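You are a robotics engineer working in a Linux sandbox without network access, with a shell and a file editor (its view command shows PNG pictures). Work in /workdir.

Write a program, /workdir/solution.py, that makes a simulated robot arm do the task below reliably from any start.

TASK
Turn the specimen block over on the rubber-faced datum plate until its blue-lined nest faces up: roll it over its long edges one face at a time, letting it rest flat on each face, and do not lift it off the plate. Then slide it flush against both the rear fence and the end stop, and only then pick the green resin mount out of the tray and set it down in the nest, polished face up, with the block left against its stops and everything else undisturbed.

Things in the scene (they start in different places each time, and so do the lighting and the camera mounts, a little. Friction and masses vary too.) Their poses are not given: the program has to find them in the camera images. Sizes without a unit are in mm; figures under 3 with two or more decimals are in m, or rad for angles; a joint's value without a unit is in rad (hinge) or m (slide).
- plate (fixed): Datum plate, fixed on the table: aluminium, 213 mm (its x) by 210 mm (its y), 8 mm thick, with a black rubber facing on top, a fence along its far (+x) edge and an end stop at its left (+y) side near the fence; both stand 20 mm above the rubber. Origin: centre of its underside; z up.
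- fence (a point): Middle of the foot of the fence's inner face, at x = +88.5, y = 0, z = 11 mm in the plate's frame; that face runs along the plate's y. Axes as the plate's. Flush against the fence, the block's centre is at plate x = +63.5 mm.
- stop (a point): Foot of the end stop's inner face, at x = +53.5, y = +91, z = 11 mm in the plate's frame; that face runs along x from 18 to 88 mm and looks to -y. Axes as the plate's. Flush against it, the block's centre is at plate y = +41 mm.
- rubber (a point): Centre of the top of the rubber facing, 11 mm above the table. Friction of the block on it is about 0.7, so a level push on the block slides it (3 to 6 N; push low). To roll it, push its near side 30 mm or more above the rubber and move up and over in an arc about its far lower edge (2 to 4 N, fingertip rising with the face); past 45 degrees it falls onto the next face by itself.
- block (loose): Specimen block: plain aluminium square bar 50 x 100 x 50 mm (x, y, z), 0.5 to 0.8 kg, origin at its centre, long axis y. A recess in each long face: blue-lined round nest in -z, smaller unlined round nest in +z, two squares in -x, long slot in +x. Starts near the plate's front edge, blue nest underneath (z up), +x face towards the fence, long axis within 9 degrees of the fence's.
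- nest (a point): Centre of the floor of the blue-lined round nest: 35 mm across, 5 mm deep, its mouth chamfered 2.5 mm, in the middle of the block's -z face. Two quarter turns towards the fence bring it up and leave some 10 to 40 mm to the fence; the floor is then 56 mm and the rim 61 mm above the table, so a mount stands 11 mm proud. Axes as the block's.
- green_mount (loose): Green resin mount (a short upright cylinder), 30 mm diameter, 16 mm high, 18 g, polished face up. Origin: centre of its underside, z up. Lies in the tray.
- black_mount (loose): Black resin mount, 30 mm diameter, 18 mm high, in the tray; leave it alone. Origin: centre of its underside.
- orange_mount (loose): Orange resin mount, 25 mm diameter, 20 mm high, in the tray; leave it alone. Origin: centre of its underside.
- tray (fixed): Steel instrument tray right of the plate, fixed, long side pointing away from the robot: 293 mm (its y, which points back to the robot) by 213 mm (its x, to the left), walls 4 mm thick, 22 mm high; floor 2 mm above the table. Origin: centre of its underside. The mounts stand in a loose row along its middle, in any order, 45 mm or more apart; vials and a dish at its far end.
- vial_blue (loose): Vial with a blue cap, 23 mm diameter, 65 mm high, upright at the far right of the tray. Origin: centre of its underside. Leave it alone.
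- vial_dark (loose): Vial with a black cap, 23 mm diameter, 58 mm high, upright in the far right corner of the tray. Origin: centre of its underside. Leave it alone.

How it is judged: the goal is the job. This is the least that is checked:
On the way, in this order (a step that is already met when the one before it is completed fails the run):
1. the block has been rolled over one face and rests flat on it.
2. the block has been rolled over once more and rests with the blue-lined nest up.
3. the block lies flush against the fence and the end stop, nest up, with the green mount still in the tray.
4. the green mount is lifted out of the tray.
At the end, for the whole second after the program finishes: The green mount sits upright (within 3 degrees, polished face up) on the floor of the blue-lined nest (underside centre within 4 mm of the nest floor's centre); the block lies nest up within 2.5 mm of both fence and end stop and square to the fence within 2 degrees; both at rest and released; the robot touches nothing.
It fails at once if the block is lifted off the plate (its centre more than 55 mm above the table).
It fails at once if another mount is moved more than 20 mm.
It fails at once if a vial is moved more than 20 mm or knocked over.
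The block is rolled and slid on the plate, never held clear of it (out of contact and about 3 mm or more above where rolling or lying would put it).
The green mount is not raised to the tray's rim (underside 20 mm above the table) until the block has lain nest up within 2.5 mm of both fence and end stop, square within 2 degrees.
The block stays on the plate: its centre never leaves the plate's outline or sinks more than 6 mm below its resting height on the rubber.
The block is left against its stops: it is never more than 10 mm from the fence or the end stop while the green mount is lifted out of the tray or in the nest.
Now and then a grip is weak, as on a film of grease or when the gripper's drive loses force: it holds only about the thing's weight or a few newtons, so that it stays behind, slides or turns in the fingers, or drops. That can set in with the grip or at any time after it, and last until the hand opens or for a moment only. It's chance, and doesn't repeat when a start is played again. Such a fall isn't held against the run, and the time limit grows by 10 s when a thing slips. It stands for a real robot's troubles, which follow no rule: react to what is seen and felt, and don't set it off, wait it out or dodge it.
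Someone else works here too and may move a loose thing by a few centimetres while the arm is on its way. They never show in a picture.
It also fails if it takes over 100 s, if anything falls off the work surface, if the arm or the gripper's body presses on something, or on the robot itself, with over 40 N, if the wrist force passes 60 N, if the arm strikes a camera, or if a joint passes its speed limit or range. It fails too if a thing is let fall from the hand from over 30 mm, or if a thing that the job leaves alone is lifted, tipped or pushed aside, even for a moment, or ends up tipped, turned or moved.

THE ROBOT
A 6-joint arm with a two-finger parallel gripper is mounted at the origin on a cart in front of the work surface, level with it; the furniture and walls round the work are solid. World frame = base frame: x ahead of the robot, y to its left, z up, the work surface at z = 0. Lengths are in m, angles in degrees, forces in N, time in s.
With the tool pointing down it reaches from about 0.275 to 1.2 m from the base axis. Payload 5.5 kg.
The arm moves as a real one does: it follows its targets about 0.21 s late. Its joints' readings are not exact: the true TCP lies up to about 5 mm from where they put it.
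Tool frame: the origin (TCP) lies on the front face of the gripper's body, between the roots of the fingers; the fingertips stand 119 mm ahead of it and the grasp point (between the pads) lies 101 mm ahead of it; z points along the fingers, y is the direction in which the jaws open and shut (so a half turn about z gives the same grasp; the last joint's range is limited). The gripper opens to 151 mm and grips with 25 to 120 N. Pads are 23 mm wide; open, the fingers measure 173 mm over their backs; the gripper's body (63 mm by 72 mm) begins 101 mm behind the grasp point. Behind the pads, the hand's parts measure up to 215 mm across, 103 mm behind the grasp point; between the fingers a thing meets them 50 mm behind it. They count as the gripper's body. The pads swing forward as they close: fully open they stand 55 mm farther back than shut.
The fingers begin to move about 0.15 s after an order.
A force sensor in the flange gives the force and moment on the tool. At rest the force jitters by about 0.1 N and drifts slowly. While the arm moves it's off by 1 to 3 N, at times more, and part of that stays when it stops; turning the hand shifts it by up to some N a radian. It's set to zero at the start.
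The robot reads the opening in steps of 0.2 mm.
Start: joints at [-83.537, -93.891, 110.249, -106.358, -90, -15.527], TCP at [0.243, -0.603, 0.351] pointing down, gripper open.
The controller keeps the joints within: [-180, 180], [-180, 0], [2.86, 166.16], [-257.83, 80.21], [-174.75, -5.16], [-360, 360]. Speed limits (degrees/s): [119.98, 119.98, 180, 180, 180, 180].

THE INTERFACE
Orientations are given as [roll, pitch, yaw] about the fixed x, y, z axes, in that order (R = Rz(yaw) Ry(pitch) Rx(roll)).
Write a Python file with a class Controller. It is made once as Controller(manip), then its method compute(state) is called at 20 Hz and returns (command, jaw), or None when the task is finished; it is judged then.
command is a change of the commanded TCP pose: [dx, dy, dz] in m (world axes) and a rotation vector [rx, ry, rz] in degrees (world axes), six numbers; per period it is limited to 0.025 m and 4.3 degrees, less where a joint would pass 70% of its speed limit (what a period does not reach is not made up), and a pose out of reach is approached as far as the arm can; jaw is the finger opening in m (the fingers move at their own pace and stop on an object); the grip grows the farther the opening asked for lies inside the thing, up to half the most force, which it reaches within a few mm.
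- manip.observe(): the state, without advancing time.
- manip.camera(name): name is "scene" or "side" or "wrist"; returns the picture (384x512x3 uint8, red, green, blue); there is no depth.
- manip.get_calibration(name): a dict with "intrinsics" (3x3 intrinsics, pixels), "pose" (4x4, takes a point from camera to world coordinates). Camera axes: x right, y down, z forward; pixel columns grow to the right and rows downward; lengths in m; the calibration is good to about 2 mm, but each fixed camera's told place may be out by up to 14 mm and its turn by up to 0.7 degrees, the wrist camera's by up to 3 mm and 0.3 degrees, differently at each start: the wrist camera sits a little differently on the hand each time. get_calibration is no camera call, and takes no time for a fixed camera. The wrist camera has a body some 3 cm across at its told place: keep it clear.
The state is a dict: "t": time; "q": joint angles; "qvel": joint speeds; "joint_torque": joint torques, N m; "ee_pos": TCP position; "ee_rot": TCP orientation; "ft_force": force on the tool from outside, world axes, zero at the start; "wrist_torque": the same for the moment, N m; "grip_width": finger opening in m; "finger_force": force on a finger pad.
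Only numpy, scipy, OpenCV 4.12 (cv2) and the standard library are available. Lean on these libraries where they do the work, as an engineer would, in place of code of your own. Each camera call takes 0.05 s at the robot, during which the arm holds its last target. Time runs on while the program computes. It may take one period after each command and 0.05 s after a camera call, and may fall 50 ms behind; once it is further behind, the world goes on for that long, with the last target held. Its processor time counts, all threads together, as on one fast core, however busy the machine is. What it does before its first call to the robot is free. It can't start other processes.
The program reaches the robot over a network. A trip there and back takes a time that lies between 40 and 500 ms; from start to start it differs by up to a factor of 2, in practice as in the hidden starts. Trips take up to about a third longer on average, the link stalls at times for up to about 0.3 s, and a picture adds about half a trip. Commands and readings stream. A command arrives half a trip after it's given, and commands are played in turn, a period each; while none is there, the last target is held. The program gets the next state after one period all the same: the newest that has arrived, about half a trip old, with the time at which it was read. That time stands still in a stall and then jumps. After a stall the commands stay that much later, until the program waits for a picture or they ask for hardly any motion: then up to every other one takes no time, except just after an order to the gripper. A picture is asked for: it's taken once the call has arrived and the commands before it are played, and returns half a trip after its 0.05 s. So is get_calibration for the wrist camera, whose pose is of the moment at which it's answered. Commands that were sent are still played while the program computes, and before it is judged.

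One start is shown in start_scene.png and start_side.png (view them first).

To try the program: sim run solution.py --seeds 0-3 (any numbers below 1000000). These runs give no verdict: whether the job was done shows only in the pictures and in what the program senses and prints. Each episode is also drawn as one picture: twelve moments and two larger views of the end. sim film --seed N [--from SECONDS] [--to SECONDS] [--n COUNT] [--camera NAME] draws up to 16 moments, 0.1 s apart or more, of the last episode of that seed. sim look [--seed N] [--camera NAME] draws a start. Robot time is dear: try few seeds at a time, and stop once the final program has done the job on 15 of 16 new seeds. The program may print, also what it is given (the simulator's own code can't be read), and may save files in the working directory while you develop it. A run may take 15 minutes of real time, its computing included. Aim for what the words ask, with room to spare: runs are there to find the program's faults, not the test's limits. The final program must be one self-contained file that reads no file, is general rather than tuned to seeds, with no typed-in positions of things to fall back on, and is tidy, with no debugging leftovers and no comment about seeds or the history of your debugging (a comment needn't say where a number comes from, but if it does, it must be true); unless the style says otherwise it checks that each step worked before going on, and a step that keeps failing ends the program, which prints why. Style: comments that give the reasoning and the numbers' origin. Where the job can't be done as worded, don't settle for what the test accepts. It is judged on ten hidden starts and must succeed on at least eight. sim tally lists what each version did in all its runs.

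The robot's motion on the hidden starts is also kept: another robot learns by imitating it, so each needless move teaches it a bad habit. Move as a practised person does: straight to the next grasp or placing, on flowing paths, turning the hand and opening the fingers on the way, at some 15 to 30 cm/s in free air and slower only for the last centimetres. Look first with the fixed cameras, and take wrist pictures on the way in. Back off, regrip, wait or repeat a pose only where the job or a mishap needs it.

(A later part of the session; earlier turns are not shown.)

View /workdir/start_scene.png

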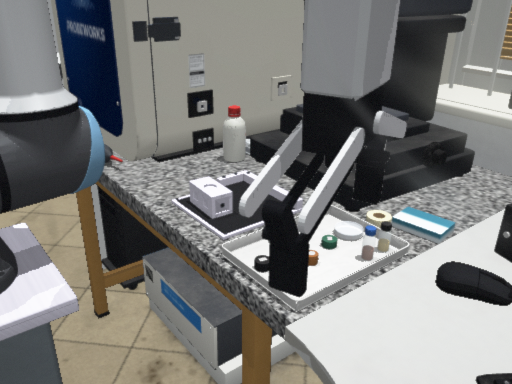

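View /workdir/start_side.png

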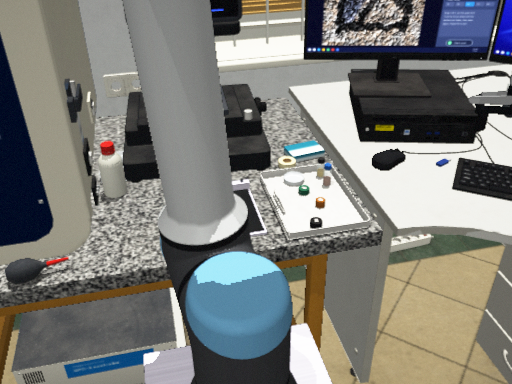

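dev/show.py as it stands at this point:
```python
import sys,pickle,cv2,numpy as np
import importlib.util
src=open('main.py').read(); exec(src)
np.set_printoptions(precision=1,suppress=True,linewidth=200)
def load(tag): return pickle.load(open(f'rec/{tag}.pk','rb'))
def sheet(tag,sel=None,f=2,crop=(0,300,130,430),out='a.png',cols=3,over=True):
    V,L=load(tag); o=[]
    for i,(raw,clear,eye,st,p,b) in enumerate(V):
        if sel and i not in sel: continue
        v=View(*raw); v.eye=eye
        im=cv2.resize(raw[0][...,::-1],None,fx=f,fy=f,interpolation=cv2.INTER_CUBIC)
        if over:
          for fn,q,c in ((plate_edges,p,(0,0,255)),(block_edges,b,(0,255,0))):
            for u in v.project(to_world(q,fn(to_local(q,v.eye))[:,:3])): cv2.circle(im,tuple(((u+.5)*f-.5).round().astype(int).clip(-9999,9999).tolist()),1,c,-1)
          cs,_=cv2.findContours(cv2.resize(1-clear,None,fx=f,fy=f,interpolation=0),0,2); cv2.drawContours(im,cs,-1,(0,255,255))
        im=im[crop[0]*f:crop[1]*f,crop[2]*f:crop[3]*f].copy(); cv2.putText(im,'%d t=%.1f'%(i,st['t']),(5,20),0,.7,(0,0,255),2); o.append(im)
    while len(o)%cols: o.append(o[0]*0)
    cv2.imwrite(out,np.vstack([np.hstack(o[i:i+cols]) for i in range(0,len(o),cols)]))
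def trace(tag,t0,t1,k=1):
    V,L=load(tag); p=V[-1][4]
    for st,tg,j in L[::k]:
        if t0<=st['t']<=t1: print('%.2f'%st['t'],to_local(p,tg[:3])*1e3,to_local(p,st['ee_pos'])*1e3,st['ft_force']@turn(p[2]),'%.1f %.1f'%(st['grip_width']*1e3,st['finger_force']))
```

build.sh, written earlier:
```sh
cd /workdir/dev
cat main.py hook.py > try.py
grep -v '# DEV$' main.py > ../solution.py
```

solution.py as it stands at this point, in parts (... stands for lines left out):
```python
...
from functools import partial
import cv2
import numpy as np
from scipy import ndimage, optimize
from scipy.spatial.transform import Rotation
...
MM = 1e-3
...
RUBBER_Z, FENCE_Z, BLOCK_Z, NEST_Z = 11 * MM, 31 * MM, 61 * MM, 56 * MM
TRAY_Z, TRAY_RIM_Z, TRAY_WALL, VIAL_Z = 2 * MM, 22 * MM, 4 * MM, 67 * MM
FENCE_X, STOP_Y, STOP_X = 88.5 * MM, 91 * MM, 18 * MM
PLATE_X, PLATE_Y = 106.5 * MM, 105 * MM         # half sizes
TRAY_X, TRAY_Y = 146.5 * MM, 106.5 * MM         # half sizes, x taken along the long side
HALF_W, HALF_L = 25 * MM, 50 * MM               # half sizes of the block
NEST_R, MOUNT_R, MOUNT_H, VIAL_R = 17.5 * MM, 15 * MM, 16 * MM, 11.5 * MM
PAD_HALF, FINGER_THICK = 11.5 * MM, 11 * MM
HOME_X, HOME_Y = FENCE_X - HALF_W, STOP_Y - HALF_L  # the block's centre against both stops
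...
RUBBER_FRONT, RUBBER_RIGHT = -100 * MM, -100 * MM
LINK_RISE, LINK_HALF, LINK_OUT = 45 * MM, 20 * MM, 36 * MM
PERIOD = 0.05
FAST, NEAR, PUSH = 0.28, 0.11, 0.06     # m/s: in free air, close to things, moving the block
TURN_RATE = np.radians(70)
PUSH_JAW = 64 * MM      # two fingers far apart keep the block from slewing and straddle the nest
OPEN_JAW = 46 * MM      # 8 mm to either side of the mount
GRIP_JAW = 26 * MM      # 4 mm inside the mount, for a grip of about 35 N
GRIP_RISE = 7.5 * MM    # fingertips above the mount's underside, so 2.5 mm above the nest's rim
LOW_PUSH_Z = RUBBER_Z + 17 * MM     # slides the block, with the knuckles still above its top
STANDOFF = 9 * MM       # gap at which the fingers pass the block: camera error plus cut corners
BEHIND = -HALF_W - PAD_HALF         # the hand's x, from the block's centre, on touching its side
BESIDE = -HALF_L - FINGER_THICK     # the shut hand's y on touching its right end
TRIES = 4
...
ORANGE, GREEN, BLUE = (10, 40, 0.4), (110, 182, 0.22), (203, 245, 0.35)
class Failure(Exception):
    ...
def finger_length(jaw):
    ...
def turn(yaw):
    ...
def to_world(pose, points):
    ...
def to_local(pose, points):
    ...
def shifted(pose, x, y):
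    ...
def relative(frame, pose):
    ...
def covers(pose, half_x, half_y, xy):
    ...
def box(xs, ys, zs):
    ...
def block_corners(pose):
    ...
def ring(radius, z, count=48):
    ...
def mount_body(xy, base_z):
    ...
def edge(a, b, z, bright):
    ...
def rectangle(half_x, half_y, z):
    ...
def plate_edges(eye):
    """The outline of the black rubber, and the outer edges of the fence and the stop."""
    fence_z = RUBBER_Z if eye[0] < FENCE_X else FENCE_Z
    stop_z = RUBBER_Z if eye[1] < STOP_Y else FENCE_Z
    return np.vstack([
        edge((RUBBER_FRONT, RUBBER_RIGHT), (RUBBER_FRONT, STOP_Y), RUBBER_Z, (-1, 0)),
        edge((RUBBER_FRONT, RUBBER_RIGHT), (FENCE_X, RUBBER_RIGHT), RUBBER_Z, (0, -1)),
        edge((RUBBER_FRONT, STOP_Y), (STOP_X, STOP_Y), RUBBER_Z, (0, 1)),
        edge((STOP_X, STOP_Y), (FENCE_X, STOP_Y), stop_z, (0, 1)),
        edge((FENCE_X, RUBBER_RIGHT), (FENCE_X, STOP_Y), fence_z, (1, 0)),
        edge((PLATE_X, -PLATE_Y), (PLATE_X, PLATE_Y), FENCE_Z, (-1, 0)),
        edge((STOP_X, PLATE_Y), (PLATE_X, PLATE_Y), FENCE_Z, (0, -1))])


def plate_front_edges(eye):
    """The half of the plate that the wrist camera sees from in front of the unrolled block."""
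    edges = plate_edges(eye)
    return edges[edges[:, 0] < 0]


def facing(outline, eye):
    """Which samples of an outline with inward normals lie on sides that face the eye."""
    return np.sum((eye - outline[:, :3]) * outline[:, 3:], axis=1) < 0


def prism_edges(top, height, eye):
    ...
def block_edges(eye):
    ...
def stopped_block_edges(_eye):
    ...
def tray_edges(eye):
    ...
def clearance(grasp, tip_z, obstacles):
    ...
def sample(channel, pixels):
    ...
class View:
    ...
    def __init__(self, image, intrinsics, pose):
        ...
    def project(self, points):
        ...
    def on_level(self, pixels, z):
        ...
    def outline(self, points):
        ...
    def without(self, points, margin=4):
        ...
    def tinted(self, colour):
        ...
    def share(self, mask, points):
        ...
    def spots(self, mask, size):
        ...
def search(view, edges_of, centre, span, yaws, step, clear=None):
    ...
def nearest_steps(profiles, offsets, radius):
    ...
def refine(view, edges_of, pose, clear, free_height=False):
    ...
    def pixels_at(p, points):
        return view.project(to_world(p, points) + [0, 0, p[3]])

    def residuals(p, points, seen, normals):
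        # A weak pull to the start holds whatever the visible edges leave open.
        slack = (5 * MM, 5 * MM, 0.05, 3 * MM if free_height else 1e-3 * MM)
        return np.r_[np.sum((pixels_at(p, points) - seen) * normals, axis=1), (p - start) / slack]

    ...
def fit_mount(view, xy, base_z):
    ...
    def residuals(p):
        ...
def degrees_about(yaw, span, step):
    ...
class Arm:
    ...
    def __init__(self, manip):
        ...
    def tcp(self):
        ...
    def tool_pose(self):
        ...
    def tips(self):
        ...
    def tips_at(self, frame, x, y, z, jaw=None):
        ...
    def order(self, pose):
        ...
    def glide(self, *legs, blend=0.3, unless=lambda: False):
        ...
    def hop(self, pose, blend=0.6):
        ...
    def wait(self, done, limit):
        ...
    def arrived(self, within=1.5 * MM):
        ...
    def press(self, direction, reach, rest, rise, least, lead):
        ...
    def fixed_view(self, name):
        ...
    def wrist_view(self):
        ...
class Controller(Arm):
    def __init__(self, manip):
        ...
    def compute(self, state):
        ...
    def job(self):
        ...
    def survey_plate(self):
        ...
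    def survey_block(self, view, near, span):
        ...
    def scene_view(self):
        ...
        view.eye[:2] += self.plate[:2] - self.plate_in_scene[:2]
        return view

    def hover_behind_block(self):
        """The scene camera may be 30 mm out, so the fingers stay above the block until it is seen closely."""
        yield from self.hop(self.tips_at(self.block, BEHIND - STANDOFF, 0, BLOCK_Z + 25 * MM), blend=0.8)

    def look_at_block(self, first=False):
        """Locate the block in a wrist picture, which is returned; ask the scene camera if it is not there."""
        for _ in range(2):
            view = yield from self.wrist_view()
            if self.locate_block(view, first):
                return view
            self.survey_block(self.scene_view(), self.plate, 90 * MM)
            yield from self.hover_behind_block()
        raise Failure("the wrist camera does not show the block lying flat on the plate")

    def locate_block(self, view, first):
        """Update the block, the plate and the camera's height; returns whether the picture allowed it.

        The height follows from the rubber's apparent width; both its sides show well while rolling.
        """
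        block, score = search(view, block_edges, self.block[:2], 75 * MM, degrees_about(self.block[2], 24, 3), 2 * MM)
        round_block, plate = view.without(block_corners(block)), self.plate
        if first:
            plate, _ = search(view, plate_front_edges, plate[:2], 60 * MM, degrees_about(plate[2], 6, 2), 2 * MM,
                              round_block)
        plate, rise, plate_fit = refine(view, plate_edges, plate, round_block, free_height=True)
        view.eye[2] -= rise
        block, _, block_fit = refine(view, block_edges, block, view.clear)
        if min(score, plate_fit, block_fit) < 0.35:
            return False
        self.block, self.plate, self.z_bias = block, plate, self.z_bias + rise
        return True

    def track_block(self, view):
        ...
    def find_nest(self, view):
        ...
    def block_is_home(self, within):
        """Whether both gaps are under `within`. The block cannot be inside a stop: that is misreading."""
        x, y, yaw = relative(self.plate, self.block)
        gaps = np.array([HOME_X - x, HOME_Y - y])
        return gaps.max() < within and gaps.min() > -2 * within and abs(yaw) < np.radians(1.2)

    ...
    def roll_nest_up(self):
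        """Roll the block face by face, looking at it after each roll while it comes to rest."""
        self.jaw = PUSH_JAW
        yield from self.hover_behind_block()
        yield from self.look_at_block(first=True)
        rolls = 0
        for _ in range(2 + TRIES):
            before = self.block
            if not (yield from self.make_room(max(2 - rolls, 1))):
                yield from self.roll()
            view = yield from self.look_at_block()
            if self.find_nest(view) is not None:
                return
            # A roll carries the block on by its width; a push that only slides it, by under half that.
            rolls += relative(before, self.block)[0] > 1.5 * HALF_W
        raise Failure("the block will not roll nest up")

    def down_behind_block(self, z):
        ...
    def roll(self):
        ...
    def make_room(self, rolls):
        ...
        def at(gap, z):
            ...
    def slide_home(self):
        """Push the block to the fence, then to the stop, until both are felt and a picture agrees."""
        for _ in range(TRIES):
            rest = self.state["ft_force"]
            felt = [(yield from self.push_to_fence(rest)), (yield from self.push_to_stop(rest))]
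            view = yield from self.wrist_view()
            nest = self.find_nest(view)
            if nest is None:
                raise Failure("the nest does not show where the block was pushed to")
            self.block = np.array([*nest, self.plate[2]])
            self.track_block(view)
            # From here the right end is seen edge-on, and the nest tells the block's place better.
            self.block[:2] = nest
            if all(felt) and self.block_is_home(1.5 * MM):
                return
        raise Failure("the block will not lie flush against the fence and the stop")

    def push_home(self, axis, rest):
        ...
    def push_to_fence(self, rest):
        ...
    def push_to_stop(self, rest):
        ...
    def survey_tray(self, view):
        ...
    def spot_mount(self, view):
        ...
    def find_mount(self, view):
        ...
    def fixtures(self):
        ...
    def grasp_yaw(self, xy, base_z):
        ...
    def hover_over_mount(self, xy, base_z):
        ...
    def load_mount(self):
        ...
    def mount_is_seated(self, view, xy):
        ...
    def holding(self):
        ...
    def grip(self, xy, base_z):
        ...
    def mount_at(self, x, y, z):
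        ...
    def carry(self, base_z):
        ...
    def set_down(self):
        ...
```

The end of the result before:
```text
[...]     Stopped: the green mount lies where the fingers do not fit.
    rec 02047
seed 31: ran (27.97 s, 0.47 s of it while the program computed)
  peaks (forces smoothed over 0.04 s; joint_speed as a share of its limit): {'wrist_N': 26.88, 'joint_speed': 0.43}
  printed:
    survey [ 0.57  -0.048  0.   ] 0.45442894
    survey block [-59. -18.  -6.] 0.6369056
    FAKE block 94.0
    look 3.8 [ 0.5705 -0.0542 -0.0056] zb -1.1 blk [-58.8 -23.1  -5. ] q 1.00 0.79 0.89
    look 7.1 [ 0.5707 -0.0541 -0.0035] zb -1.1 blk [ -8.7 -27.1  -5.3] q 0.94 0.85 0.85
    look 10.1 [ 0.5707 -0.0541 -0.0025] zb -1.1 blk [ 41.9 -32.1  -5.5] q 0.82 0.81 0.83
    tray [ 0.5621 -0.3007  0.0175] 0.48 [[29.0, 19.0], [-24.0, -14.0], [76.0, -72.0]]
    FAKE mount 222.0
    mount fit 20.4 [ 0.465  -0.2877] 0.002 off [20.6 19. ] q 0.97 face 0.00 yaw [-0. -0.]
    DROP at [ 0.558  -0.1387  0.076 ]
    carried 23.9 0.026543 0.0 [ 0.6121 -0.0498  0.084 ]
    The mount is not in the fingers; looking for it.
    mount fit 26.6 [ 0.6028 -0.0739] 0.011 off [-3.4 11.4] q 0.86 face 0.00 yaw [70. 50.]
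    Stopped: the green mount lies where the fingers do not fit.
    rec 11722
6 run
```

```bash
cd /workdir/dev; python3 - <<'E'
exec(open('ed.py').read())
between("def plate_front_edges","def facing",'''def plate_search_edges(eye):
    """The plate less the far half of its sides.

    That half runs out of the wrist picture, so a search would gain by drawing the plate nearer.
    """
    edges = plate_edges(eye)
    return edges[(edges[:, 0] < 0) | (edges[:, 3] != 0)]


''')
between("        round_block, plate = view.without","        plate, rise, plate_fit",'''        round_block = view.without(block_corners(block))
        plate, _ = search(view, plate_search_edges, self.plate[:2], 60 * MM, degrees_about(self.plate[2], 4, 2),
                          2.5 * MM, round_block)
''')
rep("def look_at_block(self, first=False):","def look_at_block(self):")
rep("self.locate_block(view, first)","self.locate_block(view)")
rep("def locate_block(self, view, first):","def locate_block(self, view):")
rep("self.look_at_block(first=True)","self.look_at_block()")
rep("""        The height follows from the rubber's apparent width; both its sides show well while rolling.
""","""        The plate is searched for afresh each time, as the fence only comes into view while rolling.
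        The height follows from the rubber's apparent width.
""")
save()
E
cat > t10.py <<'E'
from show import *
import glob,io,contextlib,time
rng=np.random.default_rng(0); bad=0;n=0;T=[]
for f in sorted(glob.glob('rec/*.pk')):
    V,L=pickle.load(open(f,'rb'))
    for i,(raw,clear,eye,st,p,b) in enumerate(V[1:5],1):
        if raw[1][0,0]>400 or st['grip_width']<.06: continue
        for k in range(3):
            v=View(*raw); v.clear=clear
            c=Controller.__new__(Controller); c.state=st; c.z_bias=0
            c.plate=p+rng.uniform(-1,1,3)*(.04,.04,.05); c.block=b+rng.uniform(-1,1,3)*(.05,.05,.15)
            o=io.StringIO(); t=time.time()
            with contextlib.redirect_stdout(o): ok=c.locate_block(v)
            T.append(time.time()-t)
            e=np.r_[(c.plate-p)*(1e3,1e3,57),(c.block-b)*(1e3,1e3,57)]; n+=1
            if not ok or abs(e).max()>1.5: bad+=1; print(f,i,ok,e,o.getvalue().strip()[-40:])
print(bad,n,np.mean(T))
E
python3 t10.py
```

```text
rec/06012.pk 2 True [ 2.   2.5  1.6  0.9 -0.3  0.2] blk [-10.4   3.3  -6.5] q 0.41 0.84 0.85
rec/06012.pk 2 True [ 4.3  3.5  0.1  1.2 -1.   0.3] blk [-12.4   1.3  -5. ] q 0.70 0.83 0.56
rec/06012.pk 2 True [ 4.3  3.5  0.1  1.2 -1.   0.2] blk [-12.4   1.3  -5. ] q 0.70 0.84 0.56
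rec/11568.pk 3 True [27.  -2.8  0.  -0.   0.  -0. ] blk [-47.   -5.   -5.7] q 0.71 0.84 0.87
4 249 0.10013664774147861
```

```bash
cd /workdir/dev; python3 - <<'E'
exec(open('ed.py').read())
rep('''    fence_z = RUBBER_Z if eye[0] < FENCE_X else FENCE_Z
    stop_z = RUBBER_Z if eye[1] < STOP_Y else FENCE_Z
''','''    # Seen within 6 degrees of edge-on, an inner face is too thin to tell its foot from its top.
    fence_z = RUBBER_Z if FENCE_X - eye[0] > 0.1 * eye[2] else FENCE_Z
    stop_z = RUBBER_Z if STOP_Y - eye[1] > 0.1 * eye[2] else FENCE_Z
''')
rep('''        plate, _ = search(view, plate_search_edges,''','''        found, _ = search(view, plate_search_edges,''')
rep('''        plate, rise, plate_fit = refine(view, plate_edges, plate, round_block, free_height=True)
''','''        plate, rise, plate_fit = max((refine(view, plate_edges, guess, round_block, free_height=True)
                                      for guess in (self.plate, found)), key=lambda fit: fit[2])
''')
rep("""        The plate is searched for afresh each time, as the fence only comes into view while rolling.
""","""        The fence only comes into view while rolling, so the plate's last pose has to beat a new search.
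""")
save()
E
python3 t10.py; sed -i 's/c.plate=p+rng.uniform(-1,1,3)\*(.04,.04,.05)/c.plate=p+rng.uniform(-1,1,3)*(.001,.001,.002)/; s/for k in range(3)/for k in range(1)/; s/abs(e).max()>1.5/abs(e).max()>1 or float(o.getvalue().split()[-3])<.85/' t10.py;  python3 t10.py
sh build.sh; (cat try.py; echo "ROOM=0; YS=[9]"; cat inj.py) > try2.py; cd ..; sim run dev/try2.py --seeds 20,29 | grep -v -e ' nest [F[]' -e drawn -e 'grip '
```

```text
rec/04641.pk 2 True [31.2 -2.9  0.1 -0.1  0.1  0. ] blk [-42.9  -0.8  -7.2] q 0.70 0.79 0.85
rec/06012.pk 2 True [ 2.   2.5  1.6  0.9 -0.3  0.2] blk [-10.4   3.3  -6.5] q 0.41 0.84 0.85
rec/06012.pk 2 True [ 4.3  3.5  0.1  1.2 -1.   0.2] blk [-12.4   1.3  -5. ] q 0.70 0.84 0.56
rec/07682.pk 2 True [32.7  2.5  0.1 -0.   0.  -0. ] blk [-39.4  -9.8  -2.2] q 0.70 0.84 0.88
rec/11568.pk 3 True [27.  -2.8  0.  -0.   0.  -0. ] blk [-47.   -5.   -5.7] q 0.71 0.84 0.87
5 249 0.10831079712833266
rec/01531.pk 4 True [ 0.1 -0.  -0.  -0.   0.5  0. ] blk [ 29.1 -15.    5.3] q 0.84 0.82 0.87
rec/07514.pk 3 True [ 0.1 -0.   0.  -0.  -0.   0. ] blk [ 30.  -17.4  -5.5] q 0.83 0.81 0.88
rec/11722.pk 3 True [ 0.  0. -0. -0.  0. -0.] blk [ 41.9 -32.1  -5.5] q 0.83 0.81 0.82
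rec/13484.pk 3 True [ 0.1 -0.  -0.  -0.  -0.   0. ] .7 blk [33.6 20.4  5.8] q 0.84 0.78 0.87
4 83 0.10789097935320383
seed 20: ran (29.2 s, 0.58 s of it while the program computed)
  peaks (forces smoothed over 0.04 s; joint_speed as a share of its limit): {'wrist_N': 21.81, 'joint_speed': 0.29}
  printed:
    survey [ 0.562 -0.02   0.   ] 0.4984287
    survey block [-62. -24.   9.] 0.3135245
    FAKE block 50.0
    look 3.7 [ 0.562  -0.0159  0.0119] zb 1.6 blk [-75.2 -23.1   8.2] q 0.65 0.56 0.97
    look 6.9 [ 0.5496 -0.0176  0.0138] zb -0.4 blk [-13.5 -15.2   8.1] q 0.73 0.82 0.86
    look 9.7 [ 0.5503 -0.0178  0.0117] zb -0.1 blk [35.4 -7.9  8.4] q 0.81 0.80 0.89
    track 17.3 [ 0.5499 -0.0163  0.0098] blk [63.  36.8 -0. ] q 0.66 0.76
    tray [ 0.5505 -0.2951  0.    ] 0.33 [[-92.0, 1.0], [35.0, 5.0], [73.0, -77.0]]
    FAKE mount 149.0
    mount fit 19.5 [ 0.5308 -0.2977] 0.002 off [ 31.9 -16.9] q 0.99 face 0.00 yaw [1. 1.]
    carried 23.3 0.026961000000000002 33.14868584275246 [0.6092 0.0085 0.0842]
    track 23.7 [ 0.5502 -0.0187  0.0147] blk [63.9 40.3  0.2] q 0.98 0.86
    in hand ahead -1.3 aside -0.7 slid 0.0 q 1.00
    touch True 26.2 z 0.4 [-3.1549  0.3796  7.1997]
    mount fit 27.8 [0.6125 0.0221] 0.056 off [-1.  -0.5] q 0.97 face 0.00 yaw [1. 1.]
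    track 27.8 [ 0.5498 -0.0189  0.0143] blk [63.9 40.3 -0.1] q 0.94 0.96
    final [-0.6 -0.2]
    Done: the green mount sits in the nest and the block lies against its stops.
    rec 10006
seed 29: ran (29.79 s, 0.53 s of it while the program computed)
  peaks (forces smoothed over 0.04 s; joint_speed as a share of its limit): {'wrist_N': 20.21, 'joint_speed': 0.31}
  printed:
    survey [ 0.562  -0.028  -0.0524] 0.59647804
    survey block [-70.  -19.1  -3. ] 0.73033845
    FAKE block 76.0
    look 3.9 [ 0.597  -0.0157 -0.0428] zb -0.3 blk [-124.   -24.4   -2. ] q 0.74 0.67 0.84
    look 7.1 [ 0.5415 -0.0135 -0.045 ] zb -0.4 blk [-18.9 -26.1  -1.7] q 1.00 0.82 0.88
    look 10.1 [ 0.5425 -0.0139 -0.0456] zb -0.0 blk [ 29.8 -26.3  -1.5] q 0.91 0.82 0.88
    track 18.3 [ 0.542  -0.0141 -0.045 ] blk [63.1 38.4 -0.2] q 0.86 0.93
    tray [ 0.5421 -0.2966  0.    ] 0.41 [[35.0, 22.0], [-110.0, 22.0], [68.0, -69.0]]
    FAKE mount 246.0
    mount fit 20.7 [ 0.5114 -0.299 ] 0.002 off [16.5 31.3] q 1.00 face 0.00 yaw [-3. -3.]
    carried 24.5 0.026543 20.788910910487175 [0.6018 0.0059 0.0841]
    track 25.0 [ 0.5427 -0.0153 -0.0447] blk [63.2 40.3  0. ] q 0.98 1.00
    in hand ahead 2.0 aside -0.4 slid 4.4 q 1.00
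    touch True 26.9 z 7.0 [-2.2127  0.4139  4.7814]
    mount fit 28.4 [0.6071 0.0214] 0.056 off [-0.5 -0.6] q 0.99 face 0.00 yaw [-3. -3.]
    track 28.4 [ 0.5422 -0.0155 -0.0443] blk [63.5 40.   0.2] q 0.94 0.95
    final [-0.3 -0.2]
    Done: the green mount sits in the nest and the block lies against its stops.
    rec 29767
2 run
```

```bash
cd /workdir/dev; python3 -c "
from show import *
sheet('10006',[4],f=4,crop=(90,300,70,500),cols=1); a=cv2.imread('a.png')
V,L=load('10006'); print(relative(V[4][4],V[4][5])*1e3)
t=np.array([l[0]['t'] for l in L]); P=np.array([l[0]['ee_pos'] for l in L]); F=np.array([np.linalg.norm(l[0]['ft_force']) for l in L])
k=np.r_[True,np.diff(t)>0]; t,P,F=t[k],P[k],F[k]; v=np.linalg.norm(np.diff(P,axis=0),axis=1)/np.diff(t)
b=np.full((400,a.shape[1],3),255,'u1'); X=lambda t:t*a.shape[1]/29
cv2.polylines(b,[np.c_[X(t[1:]),380-v*1200].astype('i4')],0,(255,0,0),2); cv2.polylines(b,[np.c_[X(t),380-F*8].astype('i4')],0,(0,0,255),1)
for s in range(29): cv2.putText(b,str(s),(int(X(s)),397),0,.45,(0,0,0))
cv2.imwrite('a.png',np.vstack([a,b]))"
```

View /workdir/dev/a.png

```text
[63.4 39.9 -0.3]
```

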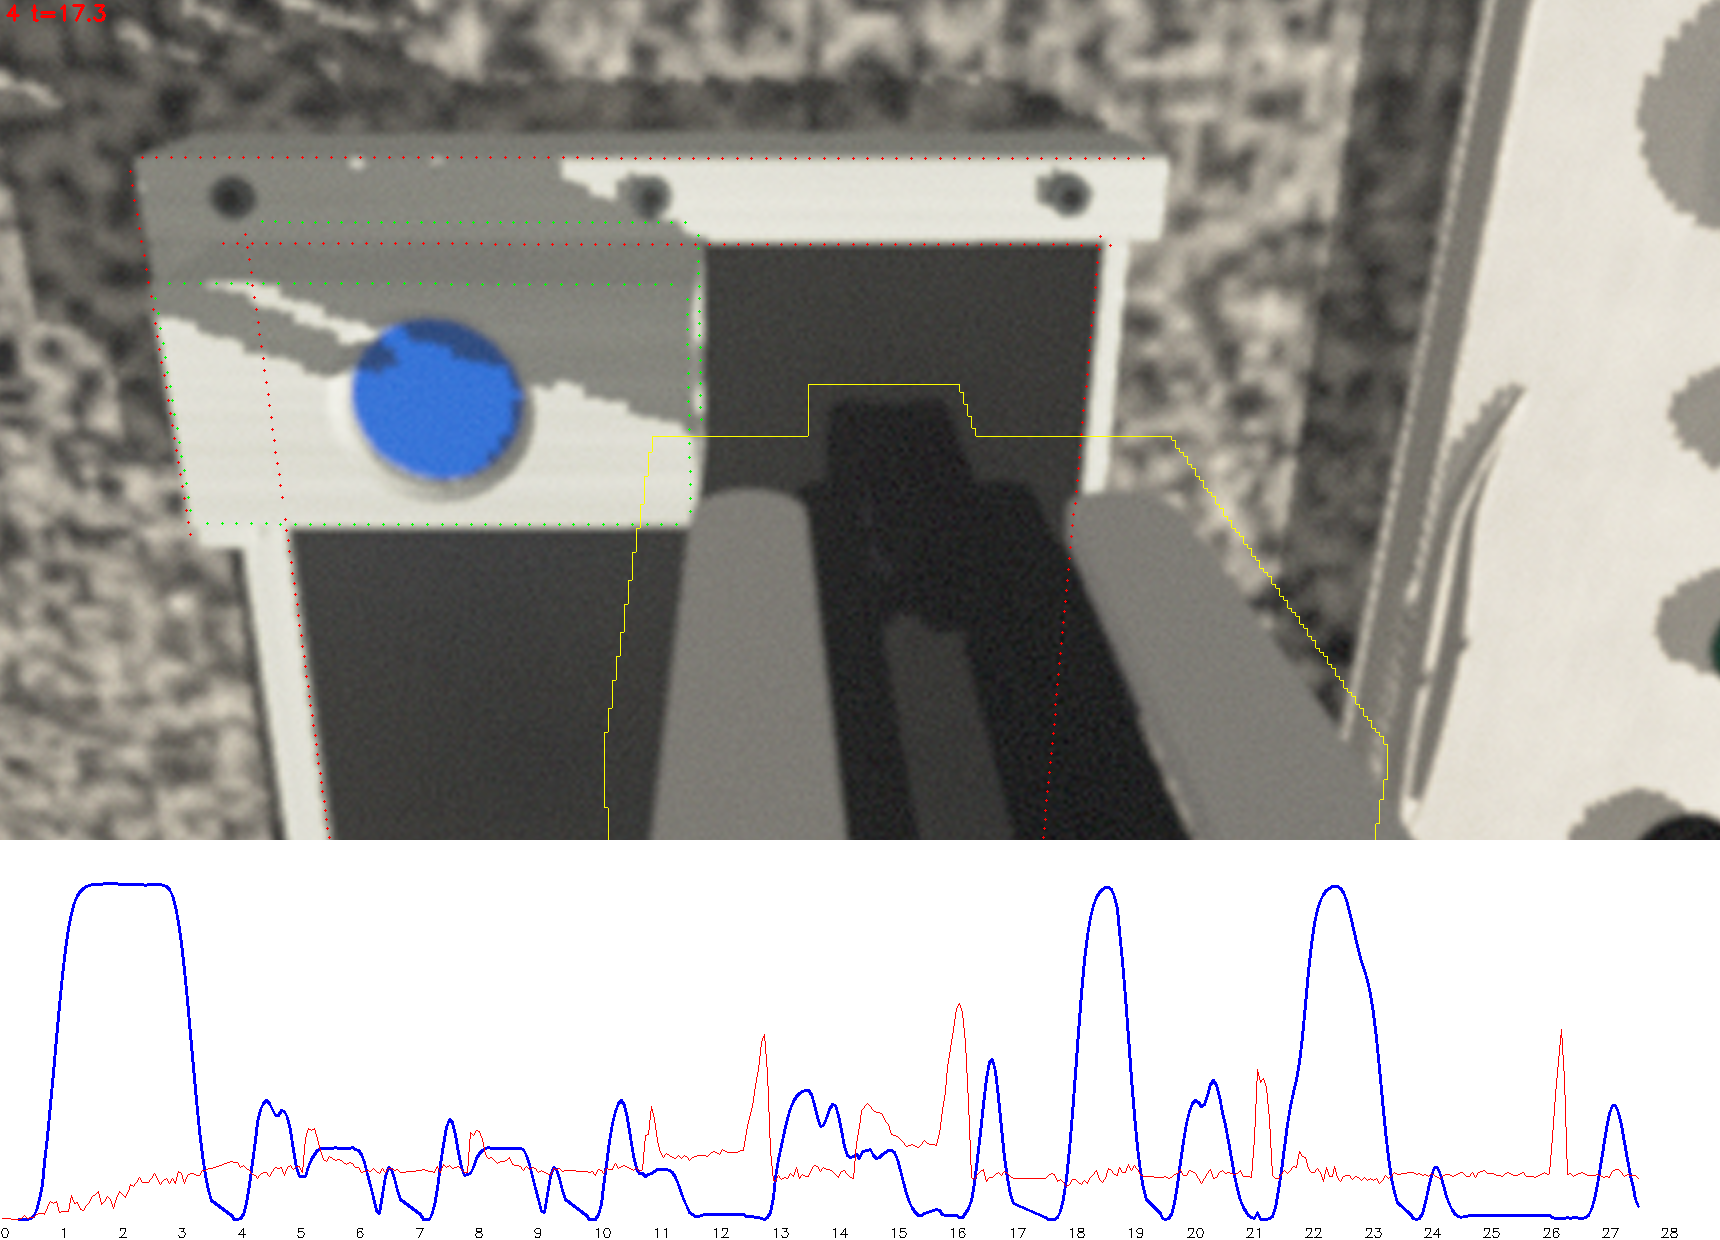

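```bash
cd /workdir/dev; cp main.py main_old.py; python3 - <<'E'
exec(open('ed.py').read())
rep('''        return view.project(to_world(p, points) + [0, 0, p[3]])
''','''        return view.project(to_world(p, points) + [0, 0, p[3] * free_height])
''')
rep("slack = (5 * MM, 5 * MM, 0.05, 3 * MM if free_height else 1e-3 * MM)","slack = (5 * MM, 5 * MM, 0.05, 3 * MM)")
rep("self.block_is_home(1.5 * MM)","self.block_is_home(2 * MM)")
rep("gaps.min() > -2 * within","gaps.min() > -3 * MM")
save()
E
cat > t11.py <<'E'
import glob,pickle,io,contextlib,numpy as np
np.set_printoptions(precision=2,suppress=True,linewidth=200)
for fn in ('main_old.py','main.py'):
  g={}; exec(open(fn).read(),g); R={4:[],7:[],8:[]}
  for f in sorted(glob.glob('rec/*.pk')):
    V,L=pickle.load(open(f,'rb'))
    if len(V)!=9: continue
    for i in R:
        raw,clear,eye,st,p,b=V[i]
        if raw[1][0,0]>400: continue
        v=g['View'](*raw); v.clear=clear; p0=V[i-1][4]
        c=g['Controller'].__new__(g['Controller']); c.state=st; c.plate=p0; c.block=g['shifted'](p0,.0635,.041)
        nest=c.find_nest(v) if i==4 else None
        if nest is not None: c.block[:2]=nest
        with contextlib.redirect_stdout(io.StringIO()): c.track_block(v)
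        if nest is not None: c.block[:2]=nest
        R[i].append(g['relative'](c.plate,c.block)*(1e3,1e3,57.3))
  for i in R: r=np.array(R[i]); print(fn,i,len(r),r.mean(0),r.min(0),r.max(0))
E
python3 t11.py; python3 t10.py; sh build.sh; sed -n '1,/^class Arm/p' ../solution.py; awk 'length>120' ../solution.py; python3 -m pyflakes ../solution.py
```

```text
main_old.py 4 22 [63.3  41.22 -0.06] [63.   39.87 -0.38] [63.63 41.68  0.15]
main_old.py 7 22 [63.47 40.36 -0.07] [62.89 39.7  -0.63] [63.86 40.91  0.33]
main_old.py 8 22 [63.55 40.31 -0.05] [63.15 39.65 -0.37] [63.98 40.74  0.48]
main.py 4 22 [63.3  41.22 -0.06] [63.   39.87 -0.38] [63.63 41.68  0.15]
main.py 7 22 [63.47 40.36 -0.07] [62.89 39.7  -0.63] [63.86 40.91  0.33]
main.py 8 22 [63.55 40.31 -0.05] [63.15 39.65 -0.37] [63.98 40.74  0.48]
rec/01531.pk 4 True [ 0.1 -0.  -0.  -0.   0.5  0. ] blk [ 29.1 -15.    5.3] q 0.84 0.82 0.87
rec/07514.pk 3 True [ 0.1 -0.   0.  -0.  -0.   0. ] blk [ 30.  -17.4  -5.5] q 0.83 0.81 0.88
rec/10006.pk 1 True [25.3  0.3  0.2 -0.  -0.  -0. ]  [-100.6  -22.9    8. ] q 0.65 0.57 0.97
rec/10006.pk 2 True [-0. -0.  0.  0.  0. -0.] blk [-13.4 -15.2   8.1] q 0.73 0.81 0.85
rec/10006.pk 3 True [ 0. -0.  0.  0.  0.  0.] .4 blk [35.4 -7.9  8.5] q 0.81 0.79 0.89
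rec/11722.pk 3 True [-0. -0. -0.  0. -0.  0.] blk [ 42.  -32.1  -5.5] q 0.82 0.76 0.83
rec/13484.pk 3 True [ 0.1 -0.  -0.  -0.  -0.   0. ] .7 blk [33.6 20.4  5.8] q 0.84 0.85 0.87
rec/29767.pk 1 True [-54.8   2.3  -0.1   0.   -0.    0. ] blk [-69.  -24.5  -1.9] q 0.98 0.69 0.83
rec/29767.pk 2 True [-0.   0.   0.   0.1  1.1  0. ] blk [-18.8 -25.   -1.7] q 1.00 0.82 0.88
9 89 0.11302406868238128
"""Roll the specimen block nest up, slide it against its stops and seat the green mount in it.

The hand points down throughout. The scene camera gives rough places; each is corrected with a
wrist picture just before the fingers go in, by fitting the edges of the thing's known shape.
The block is only pushed, never gripped, and every move that ends on something hard ends on force.

Units are metres, radians and newtons. A thing's pose is (x, y, yaw), the hand's (x, y, z, yaw).
"""
from functools import partial

import cv2
import numpy as np
from scipy import ndimage, optimize
from scipy.spatial.transform import Rotation

cv2.setNumThreads(1)
MM = 1e-3

# Sizes from the task description; heights are above the table.
RUBBER_Z, FENCE_Z, BLOCK_Z, NEST_Z = 11 * MM, 31 * MM, 61 * MM, 56 * MM
TRAY_Z, TRAY_RIM_Z, TRAY_WALL, VIAL_Z = 2 * MM, 22 * MM, 4 * MM, 67 * MM
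FENCE_X, STOP_Y, STOP_X = 88.5 * MM, 91 * MM, 18 * MM
PLATE_X, PLATE_Y = 106.5 * MM, 105 * MM         # half sizes
TRAY_X, TRAY_Y = 146.5 * MM, 106.5 * MM         # half sizes, x taken along the long side
HALF_W, HALF_L = 25 * MM, 50 * MM               # half sizes of the block
NEST_R, MOUNT_R, MOUNT_H, VIAL_R = 17.5 * MM, 15 * MM, 16 * MM, 11.5 * MM
PAD_HALF, FINGER_THICK = 11.5 * MM, 11 * MM
HOME_X, HOME_Y = FENCE_X - HALF_W, STOP_Y - HALF_L  # the block's centre against both stops

# Measured in pictures: the rubber's free edges, and the finger links, which begin LINK_RISE above
# the tips, LINK_HALF to either side of the jaws' plane and up to LINK_OUT outside the pads.
RUBBER_FRONT, RUBBER_RIGHT = -100 * MM, -100 * MM
LINK_RISE, LINK_HALF, LINK_OUT = 45 * MM, 20 * MM, 36 * MM

PERIOD = 0.05
FAST, NEAR, PUSH = 0.28, 0.11, 0.06     # m/s: in free air, close to things, moving the block
TURN_RATE = np.radians(70)
PUSH_JAW = 64 * MM      # two fingers far apart keep the block from slewing and straddle the nest
OPEN_JAW = 46 * MM      # 8 mm to either side of the mount
GRIP_JAW = 26 * MM      # 4 mm inside the mount, for a grip of about 35 N
GRIP_RISE = 7.5 * MM    # fingertips above the mount's underside, so 2.5 mm above the nest's rim
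LOW_PUSH_Z = RUBBER_Z + 17 * MM     # slides the block, with the knuckles still above its top
STANDOFF = 9 * MM       # gap at which the fingers pass the block: camera error plus cut corners
BEHIND = -HALF_W - PAD_HALF         # the hand's x, from the block's centre, on touching its side
BESIDE = -HALF_L - FINGER_THICK     # the shut hand's y on touching its right end
TRIES = 4
# Range of hue in degrees and least saturation, wide enough for tinted light, shade and haze.
ORANGE, GREEN, BLUE = (10, 40, 0.4), (110, 182, 0.22), (203, 245, 0.35)


class Failure(Exception):
    """A step that cannot be made to work; the message says why."""


# ---------------------------------------------------------------- geometry

def finger_length(jaw):
    """TCP to fingertips. Links of 80 mm give the stated 55 mm retreat at full opening."""
    link = 80 * MM
    return 119 * MM - link + np.sqrt(link ** 2 - (jaw / 2) ** 2)


def turn(yaw):
    c, s = np.cos(yaw), np.sin(yaw)
    return np.array([[c, -s, 0], [s, c, 0], [0, 0, 1]])


def to_world(pose, points):
    return np.asarray(points) @ turn(pose[2]).T + [pose[0], pose[1], 0]


def to_local(pose, points):
    return (np.asarray(points) - [pose[0], pose[1], 0]) @ turn(pose[2])


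def shifted(pose, x, y):
    """The pose moved along its own axes."""
    return np.array([*to_world(pose, (x, y, 0))[:2], pose[2]])


def relative(frame, pose):
    return np.array([*to_local(frame, (pose[0], pose[1], 0))[:2], pose[2] - frame[2]])


def covers(pose, half_x, half_y, xy):
    return bool(np.all(np.abs(to_local(pose, (xy[0], xy[1], 0))[:2]) < (half_x, half_y)))


def box(xs, ys, zs):
    return np.array([(x, y, z) for x in xs for y in ys for z in zs])


def block_corners(pose):
    return to_world(pose, box((-HALF_W, HALF_W), (-HALF_L, HALF_L), (RUBBER_Z, BLOCK_Z)))


def ring(radius, z, count=48):
    """Samples (x, y, z, nx, ny, 0) of a level circle, with inward normals."""
    angles = np.linspace(0, 2 * np.pi, count, endpoint=False)
    out = np.c_[np.cos(angles), np.sin(angles), np.zeros(count)]
    return np.c_[out * radius + (0, 0, z), -out]


def mount_body(xy, base_z):
    return to_world((*xy, 0), np.vstack([ring(MOUNT_R, z)[:, :3] for z in (base_z, base_z + MOUNT_H)]))


def edge(a, b, z, bright):
    """Samples (x, y, z, nx, ny, 0) of a level edge; the normal points to its brighter side."""
    count = int(np.hypot(*np.subtract(b, a)) / (3 * MM))
    return np.c_[np.linspace(a, b, count + 2)[1:-1], np.tile([z, *bright, 0], (count, 1))]


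def rectangle(half_x, half_y, z):
    """Samples of a level rectangle, with inward normals."""
    return np.vstack([edge((s * half_x, -half_y), (s * half_x, half_y), z, (-s, 0)) for s in (-1, 1)]
                     + [edge((-half_x, s * half_y), (half_x, s * half_y), z, (0, -s)) for s in (-1, 1)])


# Edge models: the edges that show from `eye`, which is given in the thing's own frame.

def plate_edges(eye):
    """The outline of the black rubber, and the outer edges of the fence and the stop."""
    # Seen within 6 degrees of edge-on, an inner face is too thin to tell its foot from its top.
    fence_z = RUBBER_Z if FENCE_X - eye[0] > 0.1 * eye[2] else FENCE_Z
    stop_z = RUBBER_Z if STOP_Y - eye[1] > 0.1 * eye[2] else FENCE_Z
    return np.vstack([
        edge((RUBBER_FRONT, RUBBER_RIGHT), (RUBBER_FRONT, STOP_Y), RUBBER_Z, (-1, 0)),
        edge((RUBBER_FRONT, RUBBER_RIGHT), (FENCE_X, RUBBER_RIGHT), RUBBER_Z, (0, -1)),
        edge((RUBBER_FRONT, STOP_Y), (STOP_X, STOP_Y), RUBBER_Z, (0, 1)),
        edge((STOP_X, STOP_Y), (FENCE_X, STOP_Y), stop_z, (0, 1)),
        edge((FENCE_X, RUBBER_RIGHT), (FENCE_X, STOP_Y), fence_z, (1, 0)),
        edge((PLATE_X, -PLATE_Y), (PLATE_X, PLATE_Y), FENCE_Z, (-1, 0)),
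        edge((STOP_X, PLATE_Y), (PLATE_X, PLATE_Y), FENCE_Z, (0, -1))])


def plate_search_edges(eye):
    """The plate less the far half of its sides.

    That half runs out of the wrist picture, so a search would gain by drawing the plate nearer.
    """
    edges = plate_edges(eye)
    return edges[(edges[:, 0] < 0) | (edges[:, 3] != 0)]


def facing(outline, eye):
    """Which samples of an outline with inward normals lie on sides that face the eye."""
    return np.sum((eye - outline[:, :3]) * outline[:, 3:], axis=1) < 0


def prism_edges(top, height, eye):
    """A top outline, and the foot of the sides that face the eye."""
    return np.vstack([top, top[facing(top, eye)] - (0, 0, height, 0, 0, 0)])


def block_edges(eye):
    return prism_edges(rectangle(HALF_W, HALF_L, BLOCK_Z), 2 * HALF_W, eye)


def stopped_block_edges(_eye):
    """The top of the block in its corner, less its left end, which merges with the stop."""
    edges = rectangle(HALF_W, HALF_L, BLOCK_Z)
    return edges[edges[:, 4] >= 0]


def tray_edges(eye):
    """The outside of the tray and the far edges of its floor.

    The near rim, bright against its own shaded wall, is the surest edge and counts twice.
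    """
    rim = rectangle(TRAY_X, TRAY_Y, TRAY_RIM_Z)
    floor = rectangle(TRAY_X - TRAY_WALL, TRAY_Y - TRAY_WALL, TRAY_Z)
    return np.vstack([prism_edges(rim, TRAY_RIM_Z, eye), rim[facing(rim, eye)], floor[~facing(floor, eye)]])


def clearance(grasp, tip_z, obstacles):
    """Least level distance from the open fingers and their links to the tops of obstacles."""
    x, y, z = np.abs(to_local(grasp, obstacles)).T
    gaps = [np.inf]
    for half_x, out, rise in ((PAD_HALF, FINGER_THICK, 0), (LINK_HALF, LINK_OUT, LINK_RISE)):
        in_the_way = z > tip_z + rise - 3 * MM
        gaps.extend(np.maximum(x - half_x, y - OPEN_JAW / 2 - out)[in_the_way])
    return min(gaps)


# ---------------------------------------------------------------- vision

def sample(channel, pixels):
    pixels = pixels.astype(np.float32)
    return cv2.remap(channel, pixels[..., 0], pixels[..., 1], cv2.INTER_LINEAR)


class View:
    """A picture with its camera's intrinsics and pose, and a mask of what nothing is known to hide."""

    def __init__(self, image, intrinsics, pose):
        rgb = image.astype(np.float32)
        self.gray = rgb.mean(axis=2)
        # Most of any picture is grey and some of it black, which tells the light's tint and the haze.
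        smooth, few = cv2.GaussianBlur(rgb, (3, 3), 0), rgb[::4, ::4].reshape(-1, 3) + 1
        tint = np.median(few / few.mean(axis=1, keepdims=True), axis=0)
        haze = np.percentile(few.mean(axis=1), 3)
        self.hsv = cv2.cvtColor(np.maximum(smooth / tint - haze, 0), cv2.COLOR_RGB2HSV)
        # Blur mixes light linearly; in the gamma-coded picture bright things look too large.
        self.light = 255 * np.mean((rgb / 255) ** 2.2, axis=2)
        self.intrinsics, self.axes, self.eye = intrinsics, pose[:3, :3], pose[:3, 3].copy()
        self.clear = np.ones(self.gray.shape, np.uint8)

    def project(self, points):
        rays = (points - self.eye) @ self.axes @ self.intrinsics.T
        return rays[..., :2] / rays[..., 2:]

    def on_level(self, pixels, z):
        """Where the rays through these pixels meet the height z."""
        rays = np.insert(np.asarray(pixels, float), 2, 1, axis=-1) @ np.linalg.inv(self.intrinsics).T @ self.axes.T
        return self.eye + rays * (z - self.eye[2]) / rays[..., 2:]

    def outline(self, points):
        """Mask of the convex body with these corners."""
        mask = np.zeros_like(self.clear)
        cv2.fillConvexPoly(mask, cv2.convexHull(self.project(points).round().astype(np.int32)), 1)
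        return mask

    def without(self, points, margin=4):
        """The clear mask less a convex body and a margin (pixels) round it."""
        return self.clear & (1 - cv2.dilate(self.outline(points), np.ones((2 * margin + 1,) * 2)))

    def tinted(self, colour):
        """Mask of a colour. In dark places hue is mere noise, so a chroma of 10 grey levels is needed too."""
        hue, saturation, value = cv2.split(self.hsv)
        return (hue > colour[0]) & (hue < colour[1]) & (saturation > colour[2]) & (saturation * value > 10)

    def share(self, mask, points):
        """The share of a convex body's unhidden outline that the mask fills."""
        inside = (self.outline(points) & self.clear) > 0
        return mask[inside].sum() / max(inside.sum(), 1)

    def spots(self, mask, size):
        """Centre pixels of the patches of a mask that could be things `size` across, largest first."""
        found = []
        for contour in cv2.findContours(mask.astype(np.uint8), cv2.RETR_EXTERNAL, cv2.CHAIN_APPROX_NONE)[0]:
            moments = cv2.moments(cv2.convexHull(contour))
            if moments["m00"] > 20:
                centre = np.array([moments["m10"], moments["m01"]]) / moments["m00"]
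                depth = (self.on_level(centre, TRAY_RIM_Z) - self.eye) @ self.axes[:, 2]
                across = np.sqrt(moments["m00"]) * depth / self.intrinsics[0, 0]
                if 0.4 * size < across < 1.6 * size:
                    found.append((across, centre))
        return [centre for _, centre in sorted(found, key=lambda spot: -spot[0])]


def search(view, edges_of, centre, span, yaws, step, clear=None):
    """Best pose of an edge model within `span` of `centre`, and its score (0 to 1).

    The picture is rectified onto each level of the model and the direction of its gradient is
    correlated with the model's. The gradient saturates, so that shade counts as much as light and
    the granite's speckle averages out.
    """
    clear = view.clear if clear is None else clear
    edges = edges_of(to_local((*centre, np.mean(yaws)), view.eye))
    half = int(np.hypot(edges[:, 0], edges[:, 1]).max() / step) + 2
    reach = int(span / step) + half
    ticks = np.arange(-reach, reach + 1) * step
    x, y = np.meshgrid(centre[0] + ticks, centre[1] + ticks, indexing="ij")
    fields = {}
    for z in np.unique(edges[:, 2]):
        pixels = view.project(np.dstack([x, y, np.full_like(x, z)]))
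        slope = np.dstack(np.gradient(cv2.GaussianBlur(np.log(sample(view.gray, pixels) + 20), (0, 0), 1.0)))
        usable = cv2.erode(sample(clear, pixels), np.ones((5, 5)))
        fields[z] = slope * usable[..., None] / (np.linalg.norm(slope, axis=2, keepdims=True) + 0.05)
    best_score, best_pose = -1, None
    for yaw in yaws:
        cells = np.round(edges[:, :3] @ turn(yaw).T / step).astype(int)[:, :2] + half
        normals = (edges[:, 3:] @ turn(yaw).T)[:, :2]
        score = 0
        for z, field in fields.items():
            kernel = np.zeros((2 * half + 1, 2 * half + 1, 2), np.float32)
            here = edges[:, 2] == z
            np.add.at(kernel, tuple(cells[here].T), normals[here] / len(edges))
            score = score + cv2.matchTemplate(field, kernel, cv2.TM_CCORR)
        i, j = np.unravel_index(score.argmax(), score.shape)
        if score[i, j] > best_score:
            best_score, best_pose = score[i, j], np.array([x[i + half, 0], y[0, j + half], yaw])
    return best_pose, best_score


def nearest_steps(profiles, offsets, radius):
    """Per profile, the offset of the nearest strong rise in brightness, and whether there is one."""
    slope = 2 * ndimage.gaussian_filter1d(profiles, 1.4, axis=1, order=1)   # per pixel
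    inner = slope[:, 1:-1]
    peaks = (inner >= slope[:, :-2]) & (inner > slope[:, 2:]) & (inner > 2.5)
    merit = np.sqrt(inner * peaks) * np.exp(-(offsets[1:-1] / radius) ** 2)
    index = merit.argmax(axis=1) + 1
    before, top, after = (slope[np.arange(len(slope)), index + k] for k in (-1, 0, 1))
    vertex = 0.25 * (after - before) / np.maximum(2 * top - before - after, 1e-6)
    return offsets[index] + vertex, peaks.any(axis=1)


def refine(view, edges_of, pose, clear, free_height=False):
    """Fit an edge model to a fraction of a pixel.

    Returns the pose, how much higher than its model the thing appears, and the share of the
    unhidden edge samples that were found within a pixel of the fit.
    """
    def pixels_at(p, points):
        return view.project(to_world(p, points) + [0, 0, p[3] * free_height])

    def residuals(p, points, seen, normals):
        # A weak pull to the start holds whatever the visible edges leave open.
        slack = (5 * MM, 5 * MM, 0.05, 3 * MM)
        return np.r_[np.sum((pixels_at(p, points) - seen) * normals, axis=1), (p - start) / slack]

    start = fit = np.array([*pose, 0.0])
    for radius in (6, 4, 2):
        points, inward = np.hsplit(edges_of(to_local(fit, view.eye)), 2)
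        pixels = pixels_at(fit, points)
        along = pixels_at(fit, points + MM * np.cross(inward, (0, 0, 1))) - pixels
        normals = along[:, ::-1] * (1, -1) / np.linalg.norm(along, axis=1, keepdims=True)
        offsets = np.arange(-radius - 1, radius + 1.1, 0.5)
        probes = pixels[:, None] + offsets[:, None] * normals[:, None]
        unhidden = sample(clear, probes).all(axis=1)
        shift, found = nearest_steps(sample(view.light, probes), offsets, radius)
        found &= unhidden
        if found.sum() < 10:
            return start[:3], 0.0, 0.0
        seen = pixels + shift[:, None] * normals
        result = optimize.least_squares(residuals, fit, args=(points[found], seen[found], normals[found]),
                                        loss="cauchy", f_scale=radius / 4, x_scale=[MM, MM, 0.01, MM],
                                        xtol=1e-5, ftol=1e-4)
        fit = result.x
    return fit[:3], fit[3], np.sum(np.abs(result.fun[:-4]) < 1) / unhidden.sum()


def fit_mount(view, xy, base_z):
    """Where the green mount near `xy` stands, and the share of its outline that fits an upright one.

    Projected onto the level of its top, an upright cylinder's outline is its top circle swept
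    towards the camera. The colour mask may be a little too wide or narrow all round.
    """
    top_z = base_z + MOUNT_H
    nearby = view.outline(to_world((*xy, 0), ring(2 * MOUNT_R, top_z)[:, :3]))
    green = cv2.morphologyEx(view.tinted(GREEN) * nearby, cv2.MORPH_OPEN, np.ones((3, 3)))
    if not green.any():
        return xy, 0.0
    body = cv2.fillConvexPoly(np.zeros_like(green), cv2.convexHull(cv2.findNonZero(green)), 1)
    rim = cv2.findNonZero(cv2.morphologyEx(body, cv2.MORPH_GRADIENT, np.ones((3, 3))) & view.clear)
    if rim is None or len(rim) < 30:
        return xy, 0.0
    points = view.on_level(rim[:, 0], top_z)[:, :2]
    shrink = MOUNT_H / (view.eye[2] - base_z)

    def residuals(p):
        sweep = (view.eye[:2] - p[:2]) * shrink
        down = np.clip((points - p[:2]) @ sweep / (sweep @ sweep), 0, 1)
        distance = np.linalg.norm(points - p[:2] - np.outer(down, sweep), axis=1)
        return np.r_[distance - MOUNT_R * (1 - shrink * down) - p[2], np.full(5, p[2])] / MM

    result = optimize.least_squares(residuals, [*xy, 0], loss="soft_l1", x_scale=MM)
    return result.x[:2], np.mean(np.abs(result.fun[:-5]) < 1.5) * (abs(result.x[2]) < 2 * MM)


def degrees_about(yaw, span, step):
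    return yaw + np.radians(np.arange(-span, span + 1, step))


# ---------------------------------------------------------------- the robot

class Arm:
```

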